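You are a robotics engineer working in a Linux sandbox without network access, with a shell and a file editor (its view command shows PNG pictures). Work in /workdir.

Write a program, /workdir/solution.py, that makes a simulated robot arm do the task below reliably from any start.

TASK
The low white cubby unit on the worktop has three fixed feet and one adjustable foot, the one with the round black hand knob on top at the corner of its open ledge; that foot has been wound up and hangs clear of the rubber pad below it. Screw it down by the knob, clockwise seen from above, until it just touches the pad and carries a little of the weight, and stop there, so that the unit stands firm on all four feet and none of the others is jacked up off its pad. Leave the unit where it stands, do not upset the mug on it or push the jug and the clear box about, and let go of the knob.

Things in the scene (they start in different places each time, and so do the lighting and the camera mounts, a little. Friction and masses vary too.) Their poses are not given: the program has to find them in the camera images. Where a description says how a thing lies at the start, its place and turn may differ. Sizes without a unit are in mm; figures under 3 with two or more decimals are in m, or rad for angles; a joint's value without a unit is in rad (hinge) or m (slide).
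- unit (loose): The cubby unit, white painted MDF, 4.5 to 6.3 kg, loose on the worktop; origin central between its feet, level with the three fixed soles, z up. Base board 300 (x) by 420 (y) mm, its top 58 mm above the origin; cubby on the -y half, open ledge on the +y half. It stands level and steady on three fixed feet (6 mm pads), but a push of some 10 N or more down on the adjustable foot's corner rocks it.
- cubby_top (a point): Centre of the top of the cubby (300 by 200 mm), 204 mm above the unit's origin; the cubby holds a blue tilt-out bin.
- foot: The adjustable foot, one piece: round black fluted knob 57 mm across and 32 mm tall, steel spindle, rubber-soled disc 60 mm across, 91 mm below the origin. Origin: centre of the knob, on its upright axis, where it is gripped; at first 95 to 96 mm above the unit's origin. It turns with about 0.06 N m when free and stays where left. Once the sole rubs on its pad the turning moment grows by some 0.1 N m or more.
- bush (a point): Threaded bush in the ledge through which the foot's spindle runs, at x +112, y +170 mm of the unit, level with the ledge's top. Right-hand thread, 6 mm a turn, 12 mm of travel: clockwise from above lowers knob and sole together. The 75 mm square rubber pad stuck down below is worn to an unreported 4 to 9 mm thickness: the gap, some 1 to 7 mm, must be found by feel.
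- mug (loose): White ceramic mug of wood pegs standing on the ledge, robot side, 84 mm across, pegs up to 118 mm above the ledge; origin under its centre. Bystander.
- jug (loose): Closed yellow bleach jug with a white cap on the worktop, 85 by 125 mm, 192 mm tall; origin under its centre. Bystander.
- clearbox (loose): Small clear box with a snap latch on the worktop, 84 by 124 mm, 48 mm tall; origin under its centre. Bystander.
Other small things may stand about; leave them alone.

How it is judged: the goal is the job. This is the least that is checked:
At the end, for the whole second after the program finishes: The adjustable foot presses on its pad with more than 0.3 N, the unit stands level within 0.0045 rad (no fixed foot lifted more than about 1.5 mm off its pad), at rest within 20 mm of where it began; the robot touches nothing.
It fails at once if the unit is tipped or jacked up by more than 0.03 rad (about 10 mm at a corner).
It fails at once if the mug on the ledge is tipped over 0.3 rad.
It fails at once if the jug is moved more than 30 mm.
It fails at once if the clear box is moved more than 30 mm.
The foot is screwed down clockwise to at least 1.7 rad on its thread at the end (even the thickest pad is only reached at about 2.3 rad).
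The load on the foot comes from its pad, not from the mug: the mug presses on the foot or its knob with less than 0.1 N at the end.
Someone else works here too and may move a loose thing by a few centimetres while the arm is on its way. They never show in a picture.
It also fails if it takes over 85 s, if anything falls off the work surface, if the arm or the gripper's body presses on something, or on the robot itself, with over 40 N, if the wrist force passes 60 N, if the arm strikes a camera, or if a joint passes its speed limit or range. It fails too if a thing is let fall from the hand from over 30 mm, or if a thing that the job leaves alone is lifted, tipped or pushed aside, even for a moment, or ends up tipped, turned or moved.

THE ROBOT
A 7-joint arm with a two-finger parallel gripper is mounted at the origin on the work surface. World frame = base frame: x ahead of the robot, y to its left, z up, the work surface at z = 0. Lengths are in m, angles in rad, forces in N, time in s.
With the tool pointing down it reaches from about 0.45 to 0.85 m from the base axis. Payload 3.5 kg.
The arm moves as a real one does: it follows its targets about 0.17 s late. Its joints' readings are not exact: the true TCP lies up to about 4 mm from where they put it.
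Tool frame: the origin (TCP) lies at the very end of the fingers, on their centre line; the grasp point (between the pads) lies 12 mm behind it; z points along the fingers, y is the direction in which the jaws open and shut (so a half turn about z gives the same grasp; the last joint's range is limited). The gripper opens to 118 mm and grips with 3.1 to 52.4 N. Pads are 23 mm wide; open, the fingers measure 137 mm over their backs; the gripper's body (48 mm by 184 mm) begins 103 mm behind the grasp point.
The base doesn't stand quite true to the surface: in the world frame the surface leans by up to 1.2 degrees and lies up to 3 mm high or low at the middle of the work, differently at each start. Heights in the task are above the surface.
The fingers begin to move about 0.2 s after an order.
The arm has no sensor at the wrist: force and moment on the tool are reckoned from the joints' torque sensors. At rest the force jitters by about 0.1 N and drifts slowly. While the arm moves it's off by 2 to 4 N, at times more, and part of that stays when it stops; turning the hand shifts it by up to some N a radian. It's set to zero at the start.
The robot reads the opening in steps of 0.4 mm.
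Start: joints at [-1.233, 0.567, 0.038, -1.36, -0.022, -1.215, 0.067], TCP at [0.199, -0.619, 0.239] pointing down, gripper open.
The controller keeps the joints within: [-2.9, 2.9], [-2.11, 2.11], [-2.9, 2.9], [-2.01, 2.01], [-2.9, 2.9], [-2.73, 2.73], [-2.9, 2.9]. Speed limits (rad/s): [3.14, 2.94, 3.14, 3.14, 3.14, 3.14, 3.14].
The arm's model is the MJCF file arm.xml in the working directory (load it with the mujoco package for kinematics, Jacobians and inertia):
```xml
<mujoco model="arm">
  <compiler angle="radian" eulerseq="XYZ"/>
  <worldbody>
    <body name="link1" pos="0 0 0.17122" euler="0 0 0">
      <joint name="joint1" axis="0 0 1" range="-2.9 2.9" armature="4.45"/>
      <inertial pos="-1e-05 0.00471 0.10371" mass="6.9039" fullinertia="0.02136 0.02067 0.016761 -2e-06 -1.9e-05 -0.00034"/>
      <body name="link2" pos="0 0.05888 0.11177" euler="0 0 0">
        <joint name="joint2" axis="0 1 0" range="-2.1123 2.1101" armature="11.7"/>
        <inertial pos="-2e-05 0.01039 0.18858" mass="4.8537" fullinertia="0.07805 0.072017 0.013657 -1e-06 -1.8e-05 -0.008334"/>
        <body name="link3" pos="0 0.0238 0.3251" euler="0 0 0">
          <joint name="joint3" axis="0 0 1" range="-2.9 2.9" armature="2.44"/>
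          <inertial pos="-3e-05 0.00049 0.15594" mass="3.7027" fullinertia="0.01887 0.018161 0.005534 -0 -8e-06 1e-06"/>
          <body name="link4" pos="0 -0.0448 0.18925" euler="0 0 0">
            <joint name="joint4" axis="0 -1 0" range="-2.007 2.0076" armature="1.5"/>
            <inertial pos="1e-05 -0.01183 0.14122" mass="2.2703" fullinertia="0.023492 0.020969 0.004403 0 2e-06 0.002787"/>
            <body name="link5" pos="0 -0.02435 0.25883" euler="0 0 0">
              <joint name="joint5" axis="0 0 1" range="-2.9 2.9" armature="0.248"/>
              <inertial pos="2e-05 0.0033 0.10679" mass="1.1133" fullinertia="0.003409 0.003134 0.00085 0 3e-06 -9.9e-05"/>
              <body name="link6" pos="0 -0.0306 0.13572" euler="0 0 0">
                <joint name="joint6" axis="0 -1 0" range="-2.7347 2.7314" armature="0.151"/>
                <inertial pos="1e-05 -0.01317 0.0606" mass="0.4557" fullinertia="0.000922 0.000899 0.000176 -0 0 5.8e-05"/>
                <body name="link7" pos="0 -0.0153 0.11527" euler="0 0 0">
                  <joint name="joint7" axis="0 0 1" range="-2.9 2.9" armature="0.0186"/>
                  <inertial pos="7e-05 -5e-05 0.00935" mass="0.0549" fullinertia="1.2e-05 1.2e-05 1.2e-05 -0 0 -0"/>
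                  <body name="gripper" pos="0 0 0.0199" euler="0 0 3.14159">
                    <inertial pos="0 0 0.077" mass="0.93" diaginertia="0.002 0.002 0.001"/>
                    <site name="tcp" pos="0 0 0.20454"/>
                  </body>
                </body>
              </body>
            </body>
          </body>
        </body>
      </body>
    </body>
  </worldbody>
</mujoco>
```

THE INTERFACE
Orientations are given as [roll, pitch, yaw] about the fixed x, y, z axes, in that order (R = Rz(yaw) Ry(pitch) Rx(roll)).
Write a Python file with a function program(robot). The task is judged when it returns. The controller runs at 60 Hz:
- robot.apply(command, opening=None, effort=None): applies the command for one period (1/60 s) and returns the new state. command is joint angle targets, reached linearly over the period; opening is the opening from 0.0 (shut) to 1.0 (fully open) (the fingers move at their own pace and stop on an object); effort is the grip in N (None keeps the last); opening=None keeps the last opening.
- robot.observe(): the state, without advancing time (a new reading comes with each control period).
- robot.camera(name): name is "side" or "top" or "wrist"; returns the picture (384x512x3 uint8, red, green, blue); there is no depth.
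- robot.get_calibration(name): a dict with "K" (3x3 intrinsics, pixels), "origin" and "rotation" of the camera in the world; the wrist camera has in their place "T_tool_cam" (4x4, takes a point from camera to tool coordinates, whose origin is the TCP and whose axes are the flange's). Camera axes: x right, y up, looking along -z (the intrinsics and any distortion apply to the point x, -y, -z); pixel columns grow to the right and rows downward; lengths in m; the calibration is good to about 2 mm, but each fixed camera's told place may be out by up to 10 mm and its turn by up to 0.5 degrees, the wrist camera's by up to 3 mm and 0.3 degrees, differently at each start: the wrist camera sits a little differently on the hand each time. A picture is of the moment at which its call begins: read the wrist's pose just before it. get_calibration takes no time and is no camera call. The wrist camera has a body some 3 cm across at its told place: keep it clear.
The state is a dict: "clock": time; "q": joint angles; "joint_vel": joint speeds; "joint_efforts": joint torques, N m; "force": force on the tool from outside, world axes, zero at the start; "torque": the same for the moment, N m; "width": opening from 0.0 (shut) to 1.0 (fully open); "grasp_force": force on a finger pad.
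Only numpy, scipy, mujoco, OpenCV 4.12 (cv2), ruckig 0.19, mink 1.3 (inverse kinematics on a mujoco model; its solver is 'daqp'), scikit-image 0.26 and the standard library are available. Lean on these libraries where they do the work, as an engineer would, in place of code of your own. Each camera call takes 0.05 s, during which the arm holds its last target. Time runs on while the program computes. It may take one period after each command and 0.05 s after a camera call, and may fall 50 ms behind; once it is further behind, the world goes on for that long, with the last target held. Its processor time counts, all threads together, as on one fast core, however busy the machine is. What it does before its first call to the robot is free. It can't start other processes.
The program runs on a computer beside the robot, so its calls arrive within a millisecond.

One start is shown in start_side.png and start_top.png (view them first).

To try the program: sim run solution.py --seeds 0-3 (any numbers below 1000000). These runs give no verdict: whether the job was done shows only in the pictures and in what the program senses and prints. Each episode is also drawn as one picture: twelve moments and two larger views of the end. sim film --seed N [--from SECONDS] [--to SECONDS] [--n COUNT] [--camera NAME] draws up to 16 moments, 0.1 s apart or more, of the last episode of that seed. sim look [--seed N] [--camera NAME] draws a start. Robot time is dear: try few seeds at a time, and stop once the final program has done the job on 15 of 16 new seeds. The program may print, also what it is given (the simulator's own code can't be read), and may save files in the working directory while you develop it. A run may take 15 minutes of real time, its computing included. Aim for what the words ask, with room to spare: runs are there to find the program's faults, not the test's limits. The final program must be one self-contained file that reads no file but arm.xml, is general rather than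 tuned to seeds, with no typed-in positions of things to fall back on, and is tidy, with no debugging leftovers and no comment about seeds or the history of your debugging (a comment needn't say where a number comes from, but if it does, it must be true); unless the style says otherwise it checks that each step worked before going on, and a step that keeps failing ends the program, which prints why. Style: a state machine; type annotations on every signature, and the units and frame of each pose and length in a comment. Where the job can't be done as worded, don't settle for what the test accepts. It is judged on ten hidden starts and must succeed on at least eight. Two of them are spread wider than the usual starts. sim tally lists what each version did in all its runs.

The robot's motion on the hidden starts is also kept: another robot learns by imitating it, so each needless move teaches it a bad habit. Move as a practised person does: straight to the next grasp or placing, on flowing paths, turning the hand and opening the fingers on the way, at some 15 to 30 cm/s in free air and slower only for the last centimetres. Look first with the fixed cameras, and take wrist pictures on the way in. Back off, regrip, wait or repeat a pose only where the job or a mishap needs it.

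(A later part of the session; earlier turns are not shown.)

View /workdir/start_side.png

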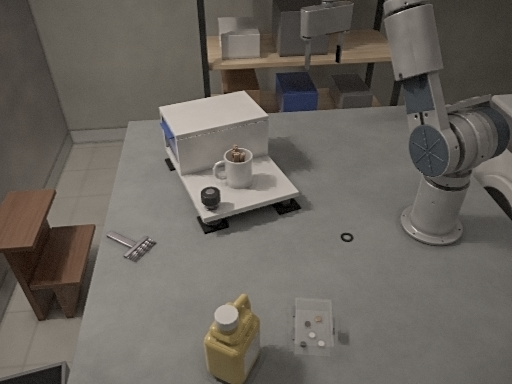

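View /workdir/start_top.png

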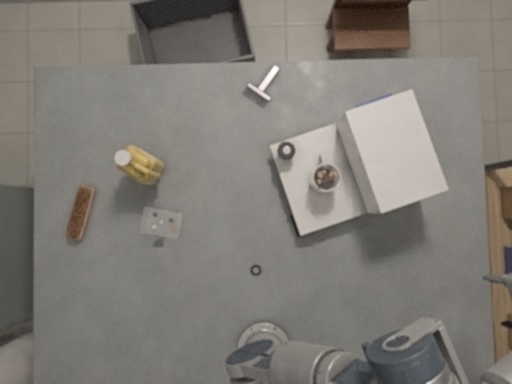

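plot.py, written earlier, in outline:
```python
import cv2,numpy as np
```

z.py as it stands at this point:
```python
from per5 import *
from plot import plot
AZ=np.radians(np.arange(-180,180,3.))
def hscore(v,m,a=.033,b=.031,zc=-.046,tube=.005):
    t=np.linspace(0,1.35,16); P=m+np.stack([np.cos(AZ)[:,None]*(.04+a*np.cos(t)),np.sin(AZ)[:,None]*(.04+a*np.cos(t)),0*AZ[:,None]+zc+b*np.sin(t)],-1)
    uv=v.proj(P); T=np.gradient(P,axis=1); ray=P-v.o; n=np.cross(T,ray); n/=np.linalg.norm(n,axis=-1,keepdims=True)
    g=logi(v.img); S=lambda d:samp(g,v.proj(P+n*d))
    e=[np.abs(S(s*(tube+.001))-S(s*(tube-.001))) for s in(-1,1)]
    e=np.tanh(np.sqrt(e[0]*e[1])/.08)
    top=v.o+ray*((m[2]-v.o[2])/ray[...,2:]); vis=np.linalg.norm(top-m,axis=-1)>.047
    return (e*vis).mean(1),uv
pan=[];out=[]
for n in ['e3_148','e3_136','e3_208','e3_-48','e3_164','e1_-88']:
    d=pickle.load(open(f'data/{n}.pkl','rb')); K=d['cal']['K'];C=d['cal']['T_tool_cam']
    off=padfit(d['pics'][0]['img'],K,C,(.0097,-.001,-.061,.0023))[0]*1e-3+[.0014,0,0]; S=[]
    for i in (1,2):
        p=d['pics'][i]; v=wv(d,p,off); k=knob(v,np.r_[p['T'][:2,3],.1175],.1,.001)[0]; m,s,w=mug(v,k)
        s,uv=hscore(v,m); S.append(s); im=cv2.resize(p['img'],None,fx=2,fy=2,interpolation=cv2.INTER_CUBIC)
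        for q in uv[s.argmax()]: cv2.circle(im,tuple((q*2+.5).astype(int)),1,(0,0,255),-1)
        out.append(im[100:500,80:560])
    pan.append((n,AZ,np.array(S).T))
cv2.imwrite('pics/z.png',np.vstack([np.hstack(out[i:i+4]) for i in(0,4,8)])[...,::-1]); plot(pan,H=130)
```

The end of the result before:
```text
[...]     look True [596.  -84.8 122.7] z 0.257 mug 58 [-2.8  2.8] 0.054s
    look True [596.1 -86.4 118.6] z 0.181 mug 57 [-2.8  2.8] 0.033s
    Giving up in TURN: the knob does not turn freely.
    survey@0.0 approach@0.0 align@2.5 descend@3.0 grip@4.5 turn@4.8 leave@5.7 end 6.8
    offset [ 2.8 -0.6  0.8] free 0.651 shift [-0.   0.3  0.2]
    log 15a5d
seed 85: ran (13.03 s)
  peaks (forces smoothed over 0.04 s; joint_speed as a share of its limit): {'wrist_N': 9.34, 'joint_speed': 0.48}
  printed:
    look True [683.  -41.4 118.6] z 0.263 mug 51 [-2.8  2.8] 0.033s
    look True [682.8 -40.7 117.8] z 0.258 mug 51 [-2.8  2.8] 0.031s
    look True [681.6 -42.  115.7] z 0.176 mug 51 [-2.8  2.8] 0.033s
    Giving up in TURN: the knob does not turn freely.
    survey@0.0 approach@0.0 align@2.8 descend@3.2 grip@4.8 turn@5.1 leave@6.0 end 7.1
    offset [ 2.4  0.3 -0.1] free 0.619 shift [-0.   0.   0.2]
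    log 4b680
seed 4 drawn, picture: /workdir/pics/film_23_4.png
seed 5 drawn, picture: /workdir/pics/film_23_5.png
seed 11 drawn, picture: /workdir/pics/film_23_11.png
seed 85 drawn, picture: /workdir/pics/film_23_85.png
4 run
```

```bash
cd /workdir; cat > z.py <<'E'
import pickle,numpy as np
from plot import plot
pan=[]
for n in ['45f61','15a5d']:
    L=pickle.load(open(f'data/r_{n}.pkl','rb'))['log']; g=lambda k:np.array([l[k] for l in L]); t=g('clock'); d=np.diff(t)*60; print(n,[(round(a,2),round(b,3)) for a,b in zip(t[1:],d) if abs(b-1)>1e-3])
    s=t>4.2
    pan+=[(n+' moment',t[s],g('moment')[s].clip(-1,1)),('Mz',t[s],g('torque')[s,2]),('vel7',t[s],g('joint_vel')[s,6]),('f',t[s],g('f')[s])]
plot(pan)
E
python z.py
```

View /workdir/pics/p.png

```text
45f61 [(np.float64(0.18), np.float64(0.996)), (np.float64(0.2), np.float64(1.002)), (np.float64(0.22), np.float64(1.002)), (np.float64(0.23), np.float64(0.996)), (np.float64(0.25), np.float64(1.002)), (np.float64(0.27), np.float64(1.002)), (np.float64(0.28), np.float64(0.996)), (np.float64(0.3), np.float64(1.002)), (np.float64(0.32), np.float64(1.002)), (np.float64(0.33), np.float64(0.996)), (np.float64(0.35), np.float64(1.002)), (np.float64(0.37), np.float64(1.002)), (np.float64(0.38), np.float64(0.996)), (np.float64(0.4), np.float64(1.002)), (np.float64(0.42), np.float64(1.002)), (np.float64(0.43), np.float64(0.996)), (np.float64(0.45), np.float64(1.002)), (np.float64(0.47), np.float64(1.002)), (np.float64(0.48), np.float64(0.996)), (np.float64(0.5), np.float64(1.002)), (np.float64(0.52), np.float64(1.002)), (np.float64(0.53), np.float64(0.996)), (np.float64(0.55), np.float64(1.002)), (np.float64(0.57), np.float64(1.002)), (np.float64(0.58), np.float64(0.996)), (np.float64(0.6), np.float64(1.002)), (np.float64(0.62), np.float64(1.002)), (np.float64(0.63), np.float64(0.996)), (np.float64(0.65), np.float64(1.002)), (np.float64(0.67), np.float64(1.002)), (np.float64(0.68), np.float64(0.996)), (np.float64(0.7),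 np.float64(1.002)), (np.float64(0.72), np.float64(1.002)), (np.float64(0.73), np.float64(0.996)), (np.float64(0.75), np.float64(1.002)), (np.float64(0.77), np.float64(1.002)), (np.float64(0.78), np.float64(0.996)), (np.float64(0.8), np.float64(1.002)), (np.float64(0.82), np.float64(1.002)), (np.float64(0.83), np.float64(0.996)), (np.float64(0.85), np.float64(1.002)), (np.float64(0.87), np.float64(1.002)), (np.float64(0.88), np.float64(0.996)), (np.float64(0.9), np.float64(1.002)), (np.float64(0.92), np.float64(1.002)), (np.float64(0.93), np.float64(0.996)), (np.float64(0.95), np.float64(1.002)), (np.float64(0.97), np.float64(1.002)), (np.float64(0.98), np.float64(0.996)), (np.float64(1.0), np.float64(1.002)), (np.float64(1.02), np.float64(1.002)), (np.float64(1.03), np.float64(0.996)), (np.float64(1.05), np.float64(1.002)), (np.float64(1.07), np.float64(1.002)), (np.float64(1.08), np.float64(0.996)), (np.float64(1.1), np.float64(1.002)), (np.float64(1.12), np.float64(1.002)), (np.float64(1.13), np.float64(0.996)), (np.float64(1.15), np.float64(1.002)), (np.float64(1.17), np.float64(1.002)), (np.float64(1.18), np.float64(0.996)), (np.float64(1.2), np.float64(1.002)), (np.float64(1.22), np.float64(1.002)), (np.float64(1.23), np.float64(0.996)), (np.float64(1.25), np.float64(1.002)), (np.float64(1.27), np.float64(1.002)), (np.float64(1.28), np.float64(0.996)), (np.float64(1.3), np.float64(1.002)), (np.float64(1.32), np.float64(1.002)), (np.float64(1.33), np.float64(0.996)), (np.float64(1.35), np.float64(1.002)), (np.float64(1.37), np.float64(1.002)), (np.float64(1.38), np.float64(0.996)), (np.float64(1.4), np.float64(1.002)), (np.float64(1.42), np.float64(1.002)), (np.float64(1.43), np.float64(0.996)), (np.float64(1.45), np.float64(1.002)), (np.float64(1.47), np.float64(1.002)), (np.float64(1.48), np.float64(0.996)), (np.float64(1.5), np.float64(1.002)), (np.float64(1.52), np.float64(1.002)), (np.float64(1.53), np.float64(0.996)), (np.float64(1.55), np.float64(1.002)),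 (np.float64(1.57), np.float64(1.002)), (np.float64(1.58), np.float64(0.996)), (np.float64(1.6), np.float64(1.002)), (np.float64(1.62), np.float64(1.002)), (np.float64(1.63), np.float64(0.996)), (np.float64(1.65), np.float64(1.002)), (np.float64(1.67), np.float64(1.002)), (np.float64(1.68), np.float64(0.996)), (np.float64(1.7), np.float64(1.002)), (np.float64(1.72), np.float64(1.002)), (np.float64(1.73), np.float64(0.996)), (np.float64(1.75), np.float64(1.002)), (np.float64(1.77), np.float64(1.002)), (np.float64(1.78), np.float64(0.996)), (np.float64(1.8), np.float64(1.002)), (np.float64(1.82), np.float64(1.002)), (np.float64(1.83), np.float64(0.996)), (np.float64(1.85), np.float64(1.002)), (np.float64(1.87), np.float64(1.002)), (np.float64(1.88), np.float64(0.996)), (np.float64(1.9), np.float64(1.002)), (np.float64(1.92), np.float64(1.002)), (np.float64(1.93), np.float64(0.996)), (np.float64(1.95), np.float64(1.002)), (np.float64(1.97), np.float64(1.002)), (np.float64(1.98), np.float64(0.996)), (np.float64(2.0), np.float64(1.002)), (np.float64(2.02), np.float64(1.002)), (np.float64(2.03), np.float64(0.996)), (np.float64(2.05), np.float64(1.002)), (np.float64(2.07), np.float64(1.002)), (np.float64(2.08), np.float64(0.996)), (np.float64(2.1), np.float64(1.002)), (np.float64(2.12), np.float64(1.002)), (np.float64(2.13), np.float64(0.996)), (np.float64(2.15), np.float64(1.002)), (np.float64(2.17), np.float64(1.002)), (np.float64(2.18), np.float64(0.996)), (np.float64(2.2), np.float64(1.002)), (np.float64(2.22), np.float64(1.002)), (np.float64(2.23), np.float64(0.996)), (np.float64(2.25), np.float64(1.002)), (np.float64(2.27), np.float64(1.002)), (np.float64(2.28), np.float64(0.996)), (np.float64(2.3), np.float64(1.002)), (np.float64(2.32), np.float64(1.002)), (np.float64(2.33), np.float64(0.996)), (np.float64(2.35), np.float64(1.002)), (np.float64(2.37), np.float64(1.002)), (np.float64(2.38), np.float64(0.996)), (np.float64(2.4), np.float64(1.002)), (np.float64(2.42), np.float64(1.002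)), (np.float64(2.43), np.float64(0.996)), (np.float64(2.45), np.float64(1.002)), (np.float64(2.47), np.float64(1.002)), (np.float64(2.48), np.float64(0.996)), (np.float64(2.5), np.float64(1.002)), (np.float64(2.52), np.float64(1.002)), (np.float64(2.53), np.float64(0.996)), (np.float64(2.55), np.float64(1.002)), (np.float64(2.57), np.float64(1.002)), (np.float64(2.58), np.float64(0.996)), (np.float64(2.6), np.float64(1.002)), (np.float64(2.62), np.float64(1.002)), (np.float64(2.63), np.float64(0.996)), (np.float64(2.65), np.float64(1.002)), (np.float64(2.67), np.float64(1.002)), (np.float64(2.68), np.float64(0.996)), (np.float64(2.7), np.float64(1.002)), (np.float64(2.72), np.float64(1.002)), (np.float64(2.73), np.float64(0.996)), (np.float64(2.75), np.float64(1.002)), (np.float64(2.77), np.float64(1.002)), (np.float64(2.78), np.float64(0.996)), (np.float64(2.8), np.float64(1.002)), (np.float64(2.82), np.float64(1.002)), (np.float64(2.83), np.float64(0.996)), (np.float64(2.85), np.float64(1.002)), (np.float64(2.87), np.float64(1.002)), (np.float64(2.88), np.float64(0.996)), (np.float64(2.9), np.float64(1.002)), (np.float64(2.92), np.float64(1.002)), (np.float64(2.93), np.float64(0.996)), (np.float64(2.95), np.float64(1.002)), (np.float64(2.97), np.float64(1.002)), (np.float64(2.98), np.float64(0.996)), (np.float64(3.0), np.float64(1.002)), (np.float64(3.02), np.float64(1.002)), (np.float64(3.03), np.float64(0.996)), (np.float64(3.05), np.float64(1.002)), (np.float64(3.07), np.float64(1.002)), (np.float64(3.08), np.float64(0.996)), (np.float64(3.1), np.float64(1.002)), (np.float64(3.12), np.float64(1.002)), (np.float64(3.13), np.float64(0.996)), (np.float64(3.15), np.float64(1.002)), (np.float64(3.17), np.float64(1.002)), (np.float64(3.18), np.float64(0.996)), (np.float64(3.2), np.float64(1.002)), (np.float64(3.22), np.float64(1.002)), (np.float64(3.23), np.float64(0.996)), (np.float64(3.25), np.float64(1.002)), (np.float64(3.27), np.float64(1.002)), (np.float64(3.28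), np.float64(0.996)), (np.float64(3.3), np.float64(1.002)), (np.float64(3.32), np.float64(1.002)), (np.float64(3.33), np.float64(0.996)), (np.float64(3.35), np.float64(1.002)), (np.float64(3.42), np.float64(4.002)), (np.float64(3.43), np.float64(0.996)), (np.float64(3.45), np.float64(1.002)), (np.float64(3.47), np.float64(1.002)), (np.float64(3.48), np.float64(0.996)), (np.float64(3.5), np.float64(1.002)), (np.float64(3.52), np.float64(1.002)), (np.float64(3.53), np.float64(0.996)), (np.float64(3.55), np.float64(1.002)), (np.float64(3.57), np.float64(1.002)), (np.float64(3.58), np.float64(0.996)), (np.float64(3.6), np.float64(1.002)), (np.float64(3.62), np.float64(1.002)), (np.float64(3.63), np.float64(0.996)), (np.float64(3.65), np.float64(1.002)), (np.float64(3.67), np.float64(1.002)), (np.float64(3.68), np.float64(0.996)), (np.float64(3.7), np.float64(1.002)), (np.float64(3.72), np.float64(1.002)), (np.float64(3.73), np.float64(0.996)), (np.float64(3.8), np.float64(4.002)), (np.float64(3.82), np.float64(1.002)), (np.float64(3.83), np.float64(0.996)), (np.float64(3.85), np.float64(1.002)), (np.float64(3.87), np.float64(1.002)), (np.float64(3.88), np.float64(0.996)), (np.float64(3.9), np.float64(1.002)), (np.float64(3.92), np.float64(1.002)), (np.float64(3.93), np.float64(0.996)), (np.float64(3.95), np.float64(1.002)), (np.float64(3.97), np.float64(1.002)), (np.float64(3.98), np.float64(0.996)), (np.float64(4.0), np.float64(1.002)), (np.float64(4.02), np.float64(1.002)), (np.float64(4.03), np.float64(0.996)), (np.float64(4.05), np.float64(1.002)), (np.float64(4.07), np.float64(1.002)), (np.float64(4.08), np.float64(0.996)), (np.float64(4.1), np.float64(1.002)), (np.float64(4.12), np.float64(1.002)), (np.float64(4.13), np.float64(0.996)), (np.float64(4.15), np.float64(1.002)), (np.float64(4.17), np.float64(1.002)), (np.float64(4.18), np.float64(0.996)), (np.float64(4.2), np.float64(1.002)), (np.float64(4.22), np.float64(1.002)), (np.float64(4.23), np.float64(0.996)),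 (np.float64(4.25), np.float64(1.002)), (np.float64(4.27), np.float64(1.002)), (np.float64(4.28), np.float64(0.996)), (np.float64(4.3), np.float64(1.002)), (np.float64(4.32), np.float64(1.002)), (np.float64(4.33), np.float64(0.996)), (np.float64(4.35), np.float64(1.002)), (np.float64(4.37), np.float64(1.002)), (np.float64(4.43), np.float64(3.996)), (np.float64(4.45), np.float64(1.002)), (np.float64(4.47), np.float64(1.002)), (np.float64(4.48), np.float64(0.996)), (np.float64(4.5), np.float64(1.002)), (np.float64(4.52), np.float64(1.002)), (np.float64(4.53), np.float64(0.996)), (np.float64(4.55), np.float64(1.002)), (np.float64(4.57), np.float64(1.002)), (np.float64(4.58), np.float64(0.996)), (np.float64(4.6), np.float64(1.002)), (np.float64(4.62), np.float64(1.002)), (np.float64(4.63), np.float64(0.996)), (np.float64(4.65), np.float64(1.002)), (np.float64(4.67), np.float64(1.002)), (np.float64(4.68), np.float64(0.996)), (np.float64(4.7), np.float64(1.002)), (np.float64(4.72), np.float64(1.002)), (np.float64(4.73), np.float64(0.996)), (np.float64(4.75), np.float64(1.002)), (np.float64(4.77), np.float64(1.002)), (np.float64(4.78), np.float64(0.996)), (np.float64(4.8), np.float64(1.002)), (np.float64(4.82), np.float64(1.002)), (np.float64(4.83), np.float64(0.996)), (np.float64(4.85), np.float64(1.002)), (np.float64(4.87), np.float64(1.002)), (np.float64(4.88), np.float64(0.996)), (np.float64(4.9), np.float64(1.002)), (np.float64(4.92), np.float64(1.002)), (np.float64(4.93), np.float64(0.996)), (np.float64(4.95), np.float64(1.002)), (np.float64(4.97), np.float64(1.002)), (np.float64(4.98), np.float64(0.996)), (np.float64(5.0), np.float64(1.002)), (np.float64(5.02), np.float64(1.002)), (np.float64(5.03), np.float64(0.996)), (np.float64(5.05), np.float64(1.002)), (np.float64(5.07), np.float64(1.002)), (np.float64(5.08), np.float64(0.996)), (np.float64(5.1), np.float64(1.002)), (np.float64(5.12), np.float64(1.002)), (np.float64(5.13), np.float64(0.996)), (np.float64(5.15),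 np.float64(1.002)), (np.float64(5.17), np.float64(1.002)), (np.float64(5.18), np.float64(0.996)), (np.float64(5.2), np.float64(1.002)), (np.float64(5.22), np.float64(1.002)), (np.float64(5.23), np.float64(0.996)), (np.float64(5.25), np.float64(1.002)), (np.float64(5.27), np.float64(1.002)), (np.float64(5.28), np.float64(0.996)), (np.float64(5.3), np.float64(1.002)), (np.float64(5.32), np.float64(1.002)), (np.float64(5.33), np.float64(0.996)), (np.float64(5.35), np.float64(1.002)), (np.float64(5.37), np.float64(1.002)), (np.float64(5.38), np.float64(0.996)), (np.float64(5.4), np.float64(1.002)), (np.float64(5.42), np.float64(1.002)), (np.float64(5.43), np.float64(0.996)), (np.float64(5.45), np.float64(1.002)), (np.float64(5.47), np.float64(1.002)), (np.float64(5.48), np.float64(0.996)), (np.float64(5.5), np.float64(1.002)), (np.float64(5.52), np.float64(1.002)), (np.float64(5.53), np.float64(0.996)), (np.float64(5.55), np.float64(1.002)), (np.float64(5.57), np.float64(1.002)), (np.float64(5.58), np.float64(0.996)), (np.float64(5.6), np.float64(1.002)), (np.float64(5.62), np.float64(1.002)), (np.float64(5.63), np.float64(0.996)), (np.float64(5.65), np.float64(1.002)), (np.float64(5.67), np.float64(1.002)), (np.float64(5.68), np.float64(0.996)), (np.float64(5.7), np.float64(1.002)), (np.float64(5.72), np.float64(1.002)), (np.float64(5.73), np.float64(0.996)), (np.float64(5.75), np.float64(1.002)), (np.float64(5.77), np.float64(1.002)), (np.float64(5.78), np.float64(0.996)), (np.float64(5.8), np.float64(1.002)), (np.float64(5.82), np.float64(1.002)), (np.float64(5.83), np.float64(0.996)), (np.float64(5.85), np.float64(1.002)), (np.float64(5.87), np.float64(1.002)), (np.float64(5.88), np.float64(0.996)), (np.float64(5.9), np.float64(1.002)), (np.float64(5.92), np.float64(1.002)), (np.float64(5.93), np.float64(0.996)), (np.float64(5.95), np.float64(1.002)), (np.float64(5.97), np.float64(1.002)), (np.float64(5.98), np.float64(0.996)), (np.float64(6.0), np.float64(1.002)),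 (np.float64(6.02), np.float64(1.002)), (np.float64(6.03), np.float64(0.996)), (np.float64(6.05), np.float64(1.002)), (np.float64(6.07), np.float64(1.002)), (np.float64(6.08), np.float64(0.996)), (np.float64(6.1), np.float64(1.002)), (np.float64(6.12), np.float64(1.002)), (np.float64(6.13), np.float64(0.996)), (np.float64(6.15), np.float64(1.002)), (np.float64(6.17), np.float64(1.002)), (np.float64(6.18), np.float64(0.996)), (np.float64(6.2), np.float64(1.002)), (np.float64(6.22), np.float64(1.002)), (np.float64(6.23), np.float64(0.996)), (np.float64(6.25), np.float64(1.002)), (np.float64(6.27), np.float64(1.002)), (np.float64(6.28), np.float64(0.996)), (np.float64(6.3), np.float64(1.002)), (np.float64(6.32), np.float64(1.002)), (np.float64(6.33), np.float64(0.996)), (np.float64(6.35), np.float64(1.002)), (np.float64(6.37), np.float64(1.002)), (np.float64(6.38), np.float64(0.996)), (np.float64(6.4), np.float64(1.002)), (np.float64(6.42), np.float64(1.002)), (np.float64(6.43), np.float64(0.996)), (np.float64(6.45), np.float64(1.002)), (np.float64(6.47), np.float64(1.002)), (np.float64(6.48), np.float64(0.996)), (np.float64(6.5), np.float64(1.002)), (np.float64(6.52), np.float64(1.002)), (np.float64(6.53), np.float64(0.996)), (np.float64(6.55), np.float64(1.002)), (np.float64(6.57), np.float64(1.002)), (np.float64(6.58), np.float64(0.996)), (np.float64(6.6), np.float64(1.002)), (np.float64(6.62), np.float64(1.002)), (np.float64(6.63), np.float64(0.996)), (np.float64(6.65), np.float64(1.002)), (np.float64(6.67), np.float64(1.002)), (np.float64(6.68), np.float64(0.996)), (np.float64(6.7), np.float64(1.002)), (np.float64(6.72), np.float64(1.002)), (np.float64(6.73), np.float64(0.996)), (np.float64(6.75), np.float64(1.002)), (np.float64(6.77), np.float64(1.002)), (np.float64(6.78), np.float64(0.996)), (np.float64(6.8), np.float64(1.002)), (np.float64(6.82), np.float64(1.002)), (np.float64(6.83), np.float64(0.996)), (np.float64(6.85), np.float64(1.002)), (np.float64(6.87),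 np.float64(1.002)), (np.float64(6.88), np.float64(0.996)), (np.float64(6.9), np.float64(1.002)), (np.float64(6.92), np.float64(1.002)), (np.float64(6.93), np.float64(0.996)), (np.float64(6.95), np.float64(1.002)), (np.float64(6.97), np.float64(1.002)), (np.float64(6.98), np.float64(0.996)), (np.float64(7.0), np.float64(1.002)), (np.float64(7.02), np.float64(1.002)), (np.float64(7.03), np.float64(0.996)), (np.float64(7.05), np.float64(1.002)), (np.float64(7.07), np.float64(1.002)), (np.float64(7.08), np.float64(0.996)), (np.float64(7.1), np.float64(1.002)), (np.float64(7.12), np.float64(1.002)), (np.float64(7.13), np.float64(0.996)), (np.float64(7.15), np.float64(1.002)), (np.float64(7.17), np.float64(1.002)), (np.float64(7.18), np.float64(0.996)), (np.float64(7.2), np.float64(1.002)), (np.float64(7.22), np.float64(1.002)), (np.float64(7.23), np.float64(0.996)), (np.float64(7.25), np.float64(1.002)), (np.float64(7.27), np.float64(1.002)), (np.float64(7.28), np.float64(0.996)), (np.float64(7.3), np.float64(1.002)), (np.float64(7.32), np.float64(1.002)), (np.float64(7.33), np.float64(0.996)), (np.float64(7.35), np.float64(1.002)), (np.float64(7.37), np.float64(1.002)), (np.float64(7.38), np.float64(0.996)), (np.float64(7.4), np.float64(1.002)), (np.float64(7.42), np.float64(1.002)), (np.float64(7.43), np.float64(0.996)), (np.float64(7.45), np.float64(1.002)), (np.float64(7.47), np.float64(1.002)), (np.float64(7.48), np.float64(0.996)), (np.float64(7.5), np.float64(1.002)), (np.float64(7.52), np.float64(1.002)), (np.float64(7.53), np.float64(0.996)), (np.float64(7.55), np.float64(1.002)), (np.float64(7.57), np.float64(1.002)), (np.float64(7.58), np.float64(0.996)), (np.float64(7.6), np.float64(1.002)), (np.float64(7.62), np.float64(1.002)), (np.float64(7.63), np.float64(0.996)), (np.float64(7.65), np.float64(1.002)), (np.float64(7.67), np.float64(1.002)), (np.float64(7.68), np.float64(0.996)), (np.float64(7.7), np.float64(1.002)), (np.float64(7.72), np.float64(1.002)),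 (np.float64(7.73), np.float64(0.996)), (np.float64(7.75), np.float64(1.002)), (np.float64(7.77), np.float64(1.002)), (np.float64(7.78), np.float64(0.996)), (np.float64(7.8), np.float64(1.002)), (np.float64(7.82), np.float64(1.002)), (np.float64(7.83), np.float64(0.996)), (np.float64(7.85), np.float64(1.002)), (np.float64(7.87), np.float64(1.002)), (np.float64(7.88), np.float64(0.996)), (np.float64(7.9), np.float64(1.002)), (np.float64(7.92), np.float64(1.002)), (np.float64(7.93), np.float64(0.996)), (np.float64(7.95), np.float64(1.002)), (np.float64(7.97), np.float64(1.002)), (np.float64(7.98), np.float64(0.996)), (np.float64(8.0), np.float64(1.002)), (np.float64(8.02), np.float64(1.002)), (np.float64(8.03), np.float64(0.996)), (np.float64(8.05), np.float64(1.002)), (np.float64(8.07), np.float64(1.002)), (np.float64(8.08), np.float64(0.996)), (np.float64(8.1), np.float64(1.002)), (np.float64(8.12), np.float64(1.002)), (np.float64(8.13), np.float64(0.996)), (np.float64(8.15), np.float64(1.002)), (np.float64(8.17), np.float64(1.002)), (np.float64(8.18), np.float64(0.996)), (np.float64(8.2), np.float64(1.002)), (np.float64(8.22), np.float64(1.002)), (np.float64(8.23), np.float64(0.996)), (np.float64(8.25), np.float64(1.002)), (np.float64(8.27), np.float64(1.002)), (np.float64(8.28), np.float64(0.996)), (np.float64(8.3), np.float64(1.002)), (np.float64(8.32), np.float64(1.002)), (np.float64(8.33), np.float64(0.996)), (np.float64(8.35), np.float64(1.002)), (np.float64(8.37), np.float64(1.002)), (np.float64(8.38), np.float64(0.996)), (np.float64(8.4), np.float64(1.002)), (np.float64(8.42), np.float64(1.002)), (np.float64(8.43), np.float64(0.996)), (np.float64(8.45), np.float64(1.002)), (np.float64(8.47), np.float64(1.002)), (np.float64(8.48), np.float64(0.996)), (np.float64(8.5), np.float64(1.002)), (np.float64(8.52), np.float64(1.002)), (np.float64(8.53), np.float64(0.996)), (np.float64(8.55), np.float64(1.002)), (np.float64(8.57), np.float64(1.002)), (np.float64(8.58),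 np.float64(0.996)), (np.float64(8.6), np.float64(1.002)), (np.float64(8.62), np.float64(1.002)), (np.float64(8.63), np.float64(0.996)), (np.float64(8.65), np.float64(1.002)), (np.float64(8.67), np.float64(1.002)), (np.float64(8.68), np.float64(0.996)), (np.float64(8.7), np.float64(1.002)), (np.float64(8.72), np.float64(1.002)), (np.float64(8.73), np.float64(0.996)), (np.float64(8.75), np.float64(1.002)), (np.float64(8.77), np.float64(1.002)), (np.float64(8.78), np.float64(0.996)), (np.float64(8.8), np.float64(1.002)), (np.float64(8.82), np.float64(1.002)), (np.float64(8.83), np.float64(0.996)), (np.float64(8.85), np.float64(1.002)), (np.float64(8.87), np.float64(1.002)), (np.float64(8.88), np.float64(0.996)), (np.float64(8.9), np.float64(1.002)), (np.float64(8.92), np.float64(1.002)), (np.float64(8.93), np.float64(0.996)), (np.float64(8.95), np.float64(1.002)), (np.float64(8.97), np.float64(1.002)), (np.float64(8.98), np.float64(0.996)), (np.float64(9.0), np.float64(1.002)), (np.float64(9.02), np.float64(1.002)), (np.float64(9.03), np.float64(0.996)), (np.float64(9.05), np.float64(1.002)), (np.float64(9.07), np.float64(1.002)), (np.float64(9.08), np.float64(0.996)), (np.float64(9.1), np.float64(1.002)), (np.float64(9.12), np.float64(1.002)), (np.float64(9.13), np.float64(0.996)), (np.float64(9.15), np.float64(1.002)), (np.float64(9.17), np.float64(1.002)), (np.float64(9.18), np.float64(0.996)), (np.float64(9.2), np.float64(1.002)), (np.float64(9.22), np.float64(1.002)), (np.float64(9.23), np.float64(0.996)), (np.float64(9.25), np.float64(1.002)), (np.float64(9.27), np.float64(1.002)), (np.float64(9.28), np.float64(0.996)), (np.float64(9.3), np.float64(1.002)), (np.float64(9.32), np.float64(1.002)), (np.float64(9.33), np.float64(0.996)), (np.float64(9.35), np.float64(1.002)), (np.float64(9.37), np.float64(1.002)), (np.float64(9.38), np.float64(0.996)), (np.float64(9.4), np.float64(1.002)), (np.float64(9.42), np.float64(1.002)), (np.float64(9.43), np.float64(0.996)),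 (np.float64(9.45), np.float64(1.002)), (np.float64(9.47), np.float64(1.002)), (np.float64(9.48), np.float64(0.996)), (np.float64(9.5), np.float64(1.002)), (np.float64(9.52), np.float64(1.002)), (np.float64(9.53), np.float64(0.996)), (np.float64(9.55), np.float64(1.002)), (np.float64(9.57), np.float64(1.002)), (np.float64(9.58), np.float64(0.996)), (np.float64(9.6), np.float64(1.002)), (np.float64(9.62), np.float64(1.002)), (np.float64(9.63), np.float64(0.996)), (np.float64(9.65), np.float64(1.002)), (np.float64(9.67), np.float64(1.002)), (np.float64(9.68), np.float64(0.996)), (np.float64(9.7), np.float64(1.002)), (np.float64(9.72), np.float64(1.002)), (np.float64(9.73), np.float64(0.996)), (np.float64(9.75), np.float64(1.002)), (np.float64(9.77), np.float64(1.002)), (np.float64(9.78), np.float64(0.996)), (np.float64(9.8), np.float64(1.002)), (np.float64(9.82), np.float64(1.002)), (np.float64(9.83), np.float64(0.996)), (np.float64(9.85), np.float64(1.002)), (np.float64(9.87), np.float64(1.002)), (np.float64(9.88), np.float64(0.996)), (np.float64(9.9), np.float64(1.002)), (np.float64(9.92), np.float64(1.002)), (np.float64(9.93), np.float64(0.996)), (np.float64(9.95), np.float64(1.002)), (np.float64(9.97), np.float64(1.002)), (np.float64(9.98), np.float64(0.996)), (np.float64(10.0), np.float64(1.002)), (np.float64(10.02), np.float64(1.002)), (np.float64(10.03), np.float64(0.996)), (np.float64(10.05), np.float64(1.002)), (np.float64(10.07), np.float64(1.002)), (np.float64(10.08), np.float64(0.996)), (np.float64(10.1), np.float64(1.002)), (np.float64(10.12), np.float64(1.002)), (np.float64(10.13), np.float64(0.996)), (np.float64(10.15), np.float64(1.002)), (np.float64(10.17), np.float64(1.002)), (np.float64(10.18), np.float64(0.996)), (np.float64(10.2), np.float64(1.002)), (np.float64(10.22), np.float64(1.002)), (np.float64(10.23), np.float64(0.996)), (np.float64(10.25), np.float64(1.002)), (np.float64(10.27), np.float64(1.002)), (np.float64(10.28), np.float64(0.996)), (np.float64(10.3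), np.float64(1.002)), (np.float64(10.32), np.float64(1.002)), (np.float64(10.33), np.float64(0.996)), (np.float64(10.35), np.float64(1.002)), (np.float64(10.37), np.float64(1.002)), (np.float64(10.38), np.float64(0.996)), (np.float64(10.4), np.float64(1.002)), (np.float64(10.42), np.float64(1.002)), (np.float64(10.43), np.float64(0.996)), (np.float64(10.45), np.float64(1.002)), (np.float64(10.47), np.float64(1.002)), (np.float64(10.48), np.float64(0.996)), (np.float64(10.5), np.float64(1.002)), (np.float64(10.52), np.float64(1.002)), (np.float64(10.53), np.float64(0.996)), (np.float64(10.55), np.float64(1.002)), (np.float64(10.57), np.float64(1.002)), (np.float64(10.58), np.float64(0.996)), (np.float64(10.6), np.float64(1.002)), (np.float64(10.62), np.float64(1.002)), (np.float64(10.63), np.float64(0.996)), (np.float64(10.65), np.float64(1.002)), (np.float64(10.67), np.float64(1.002)), (np.float64(10.68), np.float64(0.996)), (np.float64(10.7), np.float64(1.002)), (np.float64(10.72), np.float64(1.002)), (np.float64(10.73), np.float64(0.996)), (np.float64(10.75), np.float64(1.002)), (np.float64(10.77), np.float64(1.002)), (np.float64(10.78), np.float64(0.996)), (np.float64(10.8), np.float64(1.002)), (np.float64(10.82), np.float64(1.002)), (np.float64(10.83), np.float64(0.996)), (np.float64(10.85), np.float64(1.002)), (np.float64(10.87), np.float64(1.002)), (np.float64(10.88), np.float64(0.996)), (np.float64(10.9), np.float64(1.002)), (np.float64(10.92), np.float64(1.002)), (np.float64(10.93), np.float64(0.996)), (np.float64(10.95), np.float64(1.002)), (np.float64(10.97), np.float64(1.002)), (np.float64(10.98), np.float64(0.996)), (np.float64(11.0), np.float64(1.002)), (np.float64(11.02), np.float64(1.002)), (np.float64(11.03), np.float64(0.996)), (np.float64(11.05), np.float64(1.002)), (np.float64(11.07), np.float64(1.002)), (np.float64(11.08), np.float64(0.996)), (np.float64(11.1), np.float64(1.002)), (np.float64(11.12), np.float64(1.002)), (np.float64(11.13), np.float64(0.996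)), (np.float64(11.15), np.float64(1.002)), (np.float64(11.17), np.float64(1.002)), (np.float64(11.18), np.float64(0.996)), (np.float64(11.2), np.float64(1.002)), (np.float64(11.22), np.float64(1.002)), (np.float64(11.23), np.float64(0.996)), (np.float64(11.25), np.float64(1.002)), (np.float64(11.27), np.float64(1.002)), (np.float64(11.28), np.float64(0.996)), (np.float64(11.3), np.float64(1.002)), (np.float64(11.32), np.float64(1.002)), (np.float64(11.33), np.float64(0.996)), (np.float64(11.35), np.float64(1.002)), (np.float64(11.37), np.float64(1.002)), (np.float64(11.38), np.float64(0.996)), (np.float64(11.4), np.float64(1.002)), (np.float64(11.42), np.float64(1.002)), (np.float64(11.43), np.float64(0.996)), (np.float64(11.45), np.float64(1.002)), (np.float64(11.47), np.float64(1.002)), (np.float64(11.48), np.float64(0.996)), (np.float64(11.5), np.float64(1.002)), (np.float64(11.52), np.float64(1.002)), (np.float64(11.53), np.float64(0.996)), (np.float64(11.55), np.float64(1.002)), (np.float64(11.57), np.float64(1.002)), (np.float64(11.58), np.float64(0.996)), (np.float64(11.6), np.float64(1.002)), (np.float64(11.62), np.float64(1.002)), (np.float64(11.63), np.float64(0.996)), (np.float64(11.65), np.float64(1.002)), (np.float64(11.67), np.float64(1.002)), (np.float64(11.68), np.float64(0.996)), (np.float64(11.7), np.float64(1.002)), (np.float64(11.72), np.float64(1.002)), (np.float64(11.73), np.float64(0.996)), (np.float64(11.75), np.float64(1.002)), (np.float64(11.77), np.float64(1.002)), (np.float64(11.78), np.float64(0.996)), (np.float64(11.8), np.float64(1.002)), (np.float64(11.82), np.float64(1.002)), (np.float64(11.83), np.float64(0.996)), (np.float64(11.85), np.float64(1.002)), (np.float64(11.87), np.float64(1.002)), (np.float64(11.88), np.float64(0.996)), (np.float64(11.9), np.float64(1.002)), (np.float64(11.92), np.float64(1.002)), (np.float64(11.93), np.float64(0.996)), (np.float64(11.95), np.float64(1.002)), (np.float64(11.97), np.float64(1.002)), (np.float64(11.98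), np.float64(0.996)), (np.float64(12.0), np.float64(1.002)), (np.float64(12.02), np.float64(1.002)), (np.float64(12.03), np.float64(0.996)), (np.float64(12.05), np.float64(1.002)), (np.float64(12.07), np.float64(1.002)), (np.float64(12.08), np.float64(0.996)), (np.float64(12.1), np.float64(1.002)), (np.float64(12.12), np.float64(1.002)), (np.float64(12.13), np.float64(0.996)), (np.float64(12.15), np.float64(1.002)), (np.float64(12.17), np.float64(1.002)), (np.float64(12.18), np.float64(0.996)), (np.float64(12.2), np.float64(1.002)), (np.float64(12.22), np.float64(1.002)), (np.float64(12.23), np.float64(0.996)), (np.float64(12.25), np.float64(1.002)), (np.float64(12.27), np.float64(1.002))]
< truncated 23945 characters > np.float64(0.996)), (np.float64(10.6), np.float64(1.002)), (np.float64(10.62), np.float64(1.002)), (np.float64(10.63), np.float64(0.996)), (np.float64(10.65), np.float64(1.002)), (np.float64(10.67), np.float64(1.002)), (np.float64(10.68), np.float64(0.996)), (np.float64(10.7), np.float64(1.002)), (np.float64(10.72), np.float64(1.002)), (np.float64(10.73), np.float64(0.996)), (np.float64(10.75), np.float64(1.002)), (np.float64(10.77), np.float64(1.002)), (np.float64(10.78), np.float64(0.996)), (np.float64(10.8), np.float64(1.002)), (np.float64(10.82), np.float64(1.002)), (np.float64(10.83), np.float64(0.996)), (np.float64(10.85), np.float64(1.002)), (np.float64(10.87), np.float64(1.002)), (np.float64(10.88), np.float64(0.996)), (np.float64(10.9), np.float64(1.002)), (np.float64(10.92), np.float64(1.002)), (np.float64(10.93), np.float64(0.996)), (np.float64(10.95), np.float64(1.002)), (np.float64(10.97), np.float64(1.002)), (np.float64(10.98), np.float64(0.996)), (np.float64(11.0), np.float64(1.002)), (np.float64(11.02), np.float64(1.002)), (np.float64(11.03), np.float64(0.996)), (np.float64(11.05), np.float64(1.002)), (np.float64(11.07), np.float64(1.002)), (np.float64(11.08), np.float64(0.996)), (np.float64(11.1), np.float64(1.002)), (np.float64(11.12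), np.float64(1.002)), (np.float64(11.13), np.float64(0.996)), (np.float64(11.15), np.float64(1.002)), (np.float64(11.17), np.float64(1.002)), (np.float64(11.18), np.float64(0.996)), (np.float64(11.2), np.float64(1.002)), (np.float64(11.22), np.float64(1.002)), (np.float64(11.23), np.float64(0.996)), (np.float64(11.25), np.float64(1.002)), (np.float64(11.27), np.float64(1.002)), (np.float64(11.28), np.float64(0.996)), (np.float64(11.3), np.float64(1.002)), (np.float64(11.32), np.float64(1.002)), (np.float64(11.33), np.float64(0.996)), (np.float64(11.35), np.float64(1.002)), (np.float64(11.37), np.float64(1.002)), (np.float64(11.38), np.float64(0.996)), (np.float64(11.4), np.float64(1.002)), (np.float64(11.42), np.float64(1.002))]
```

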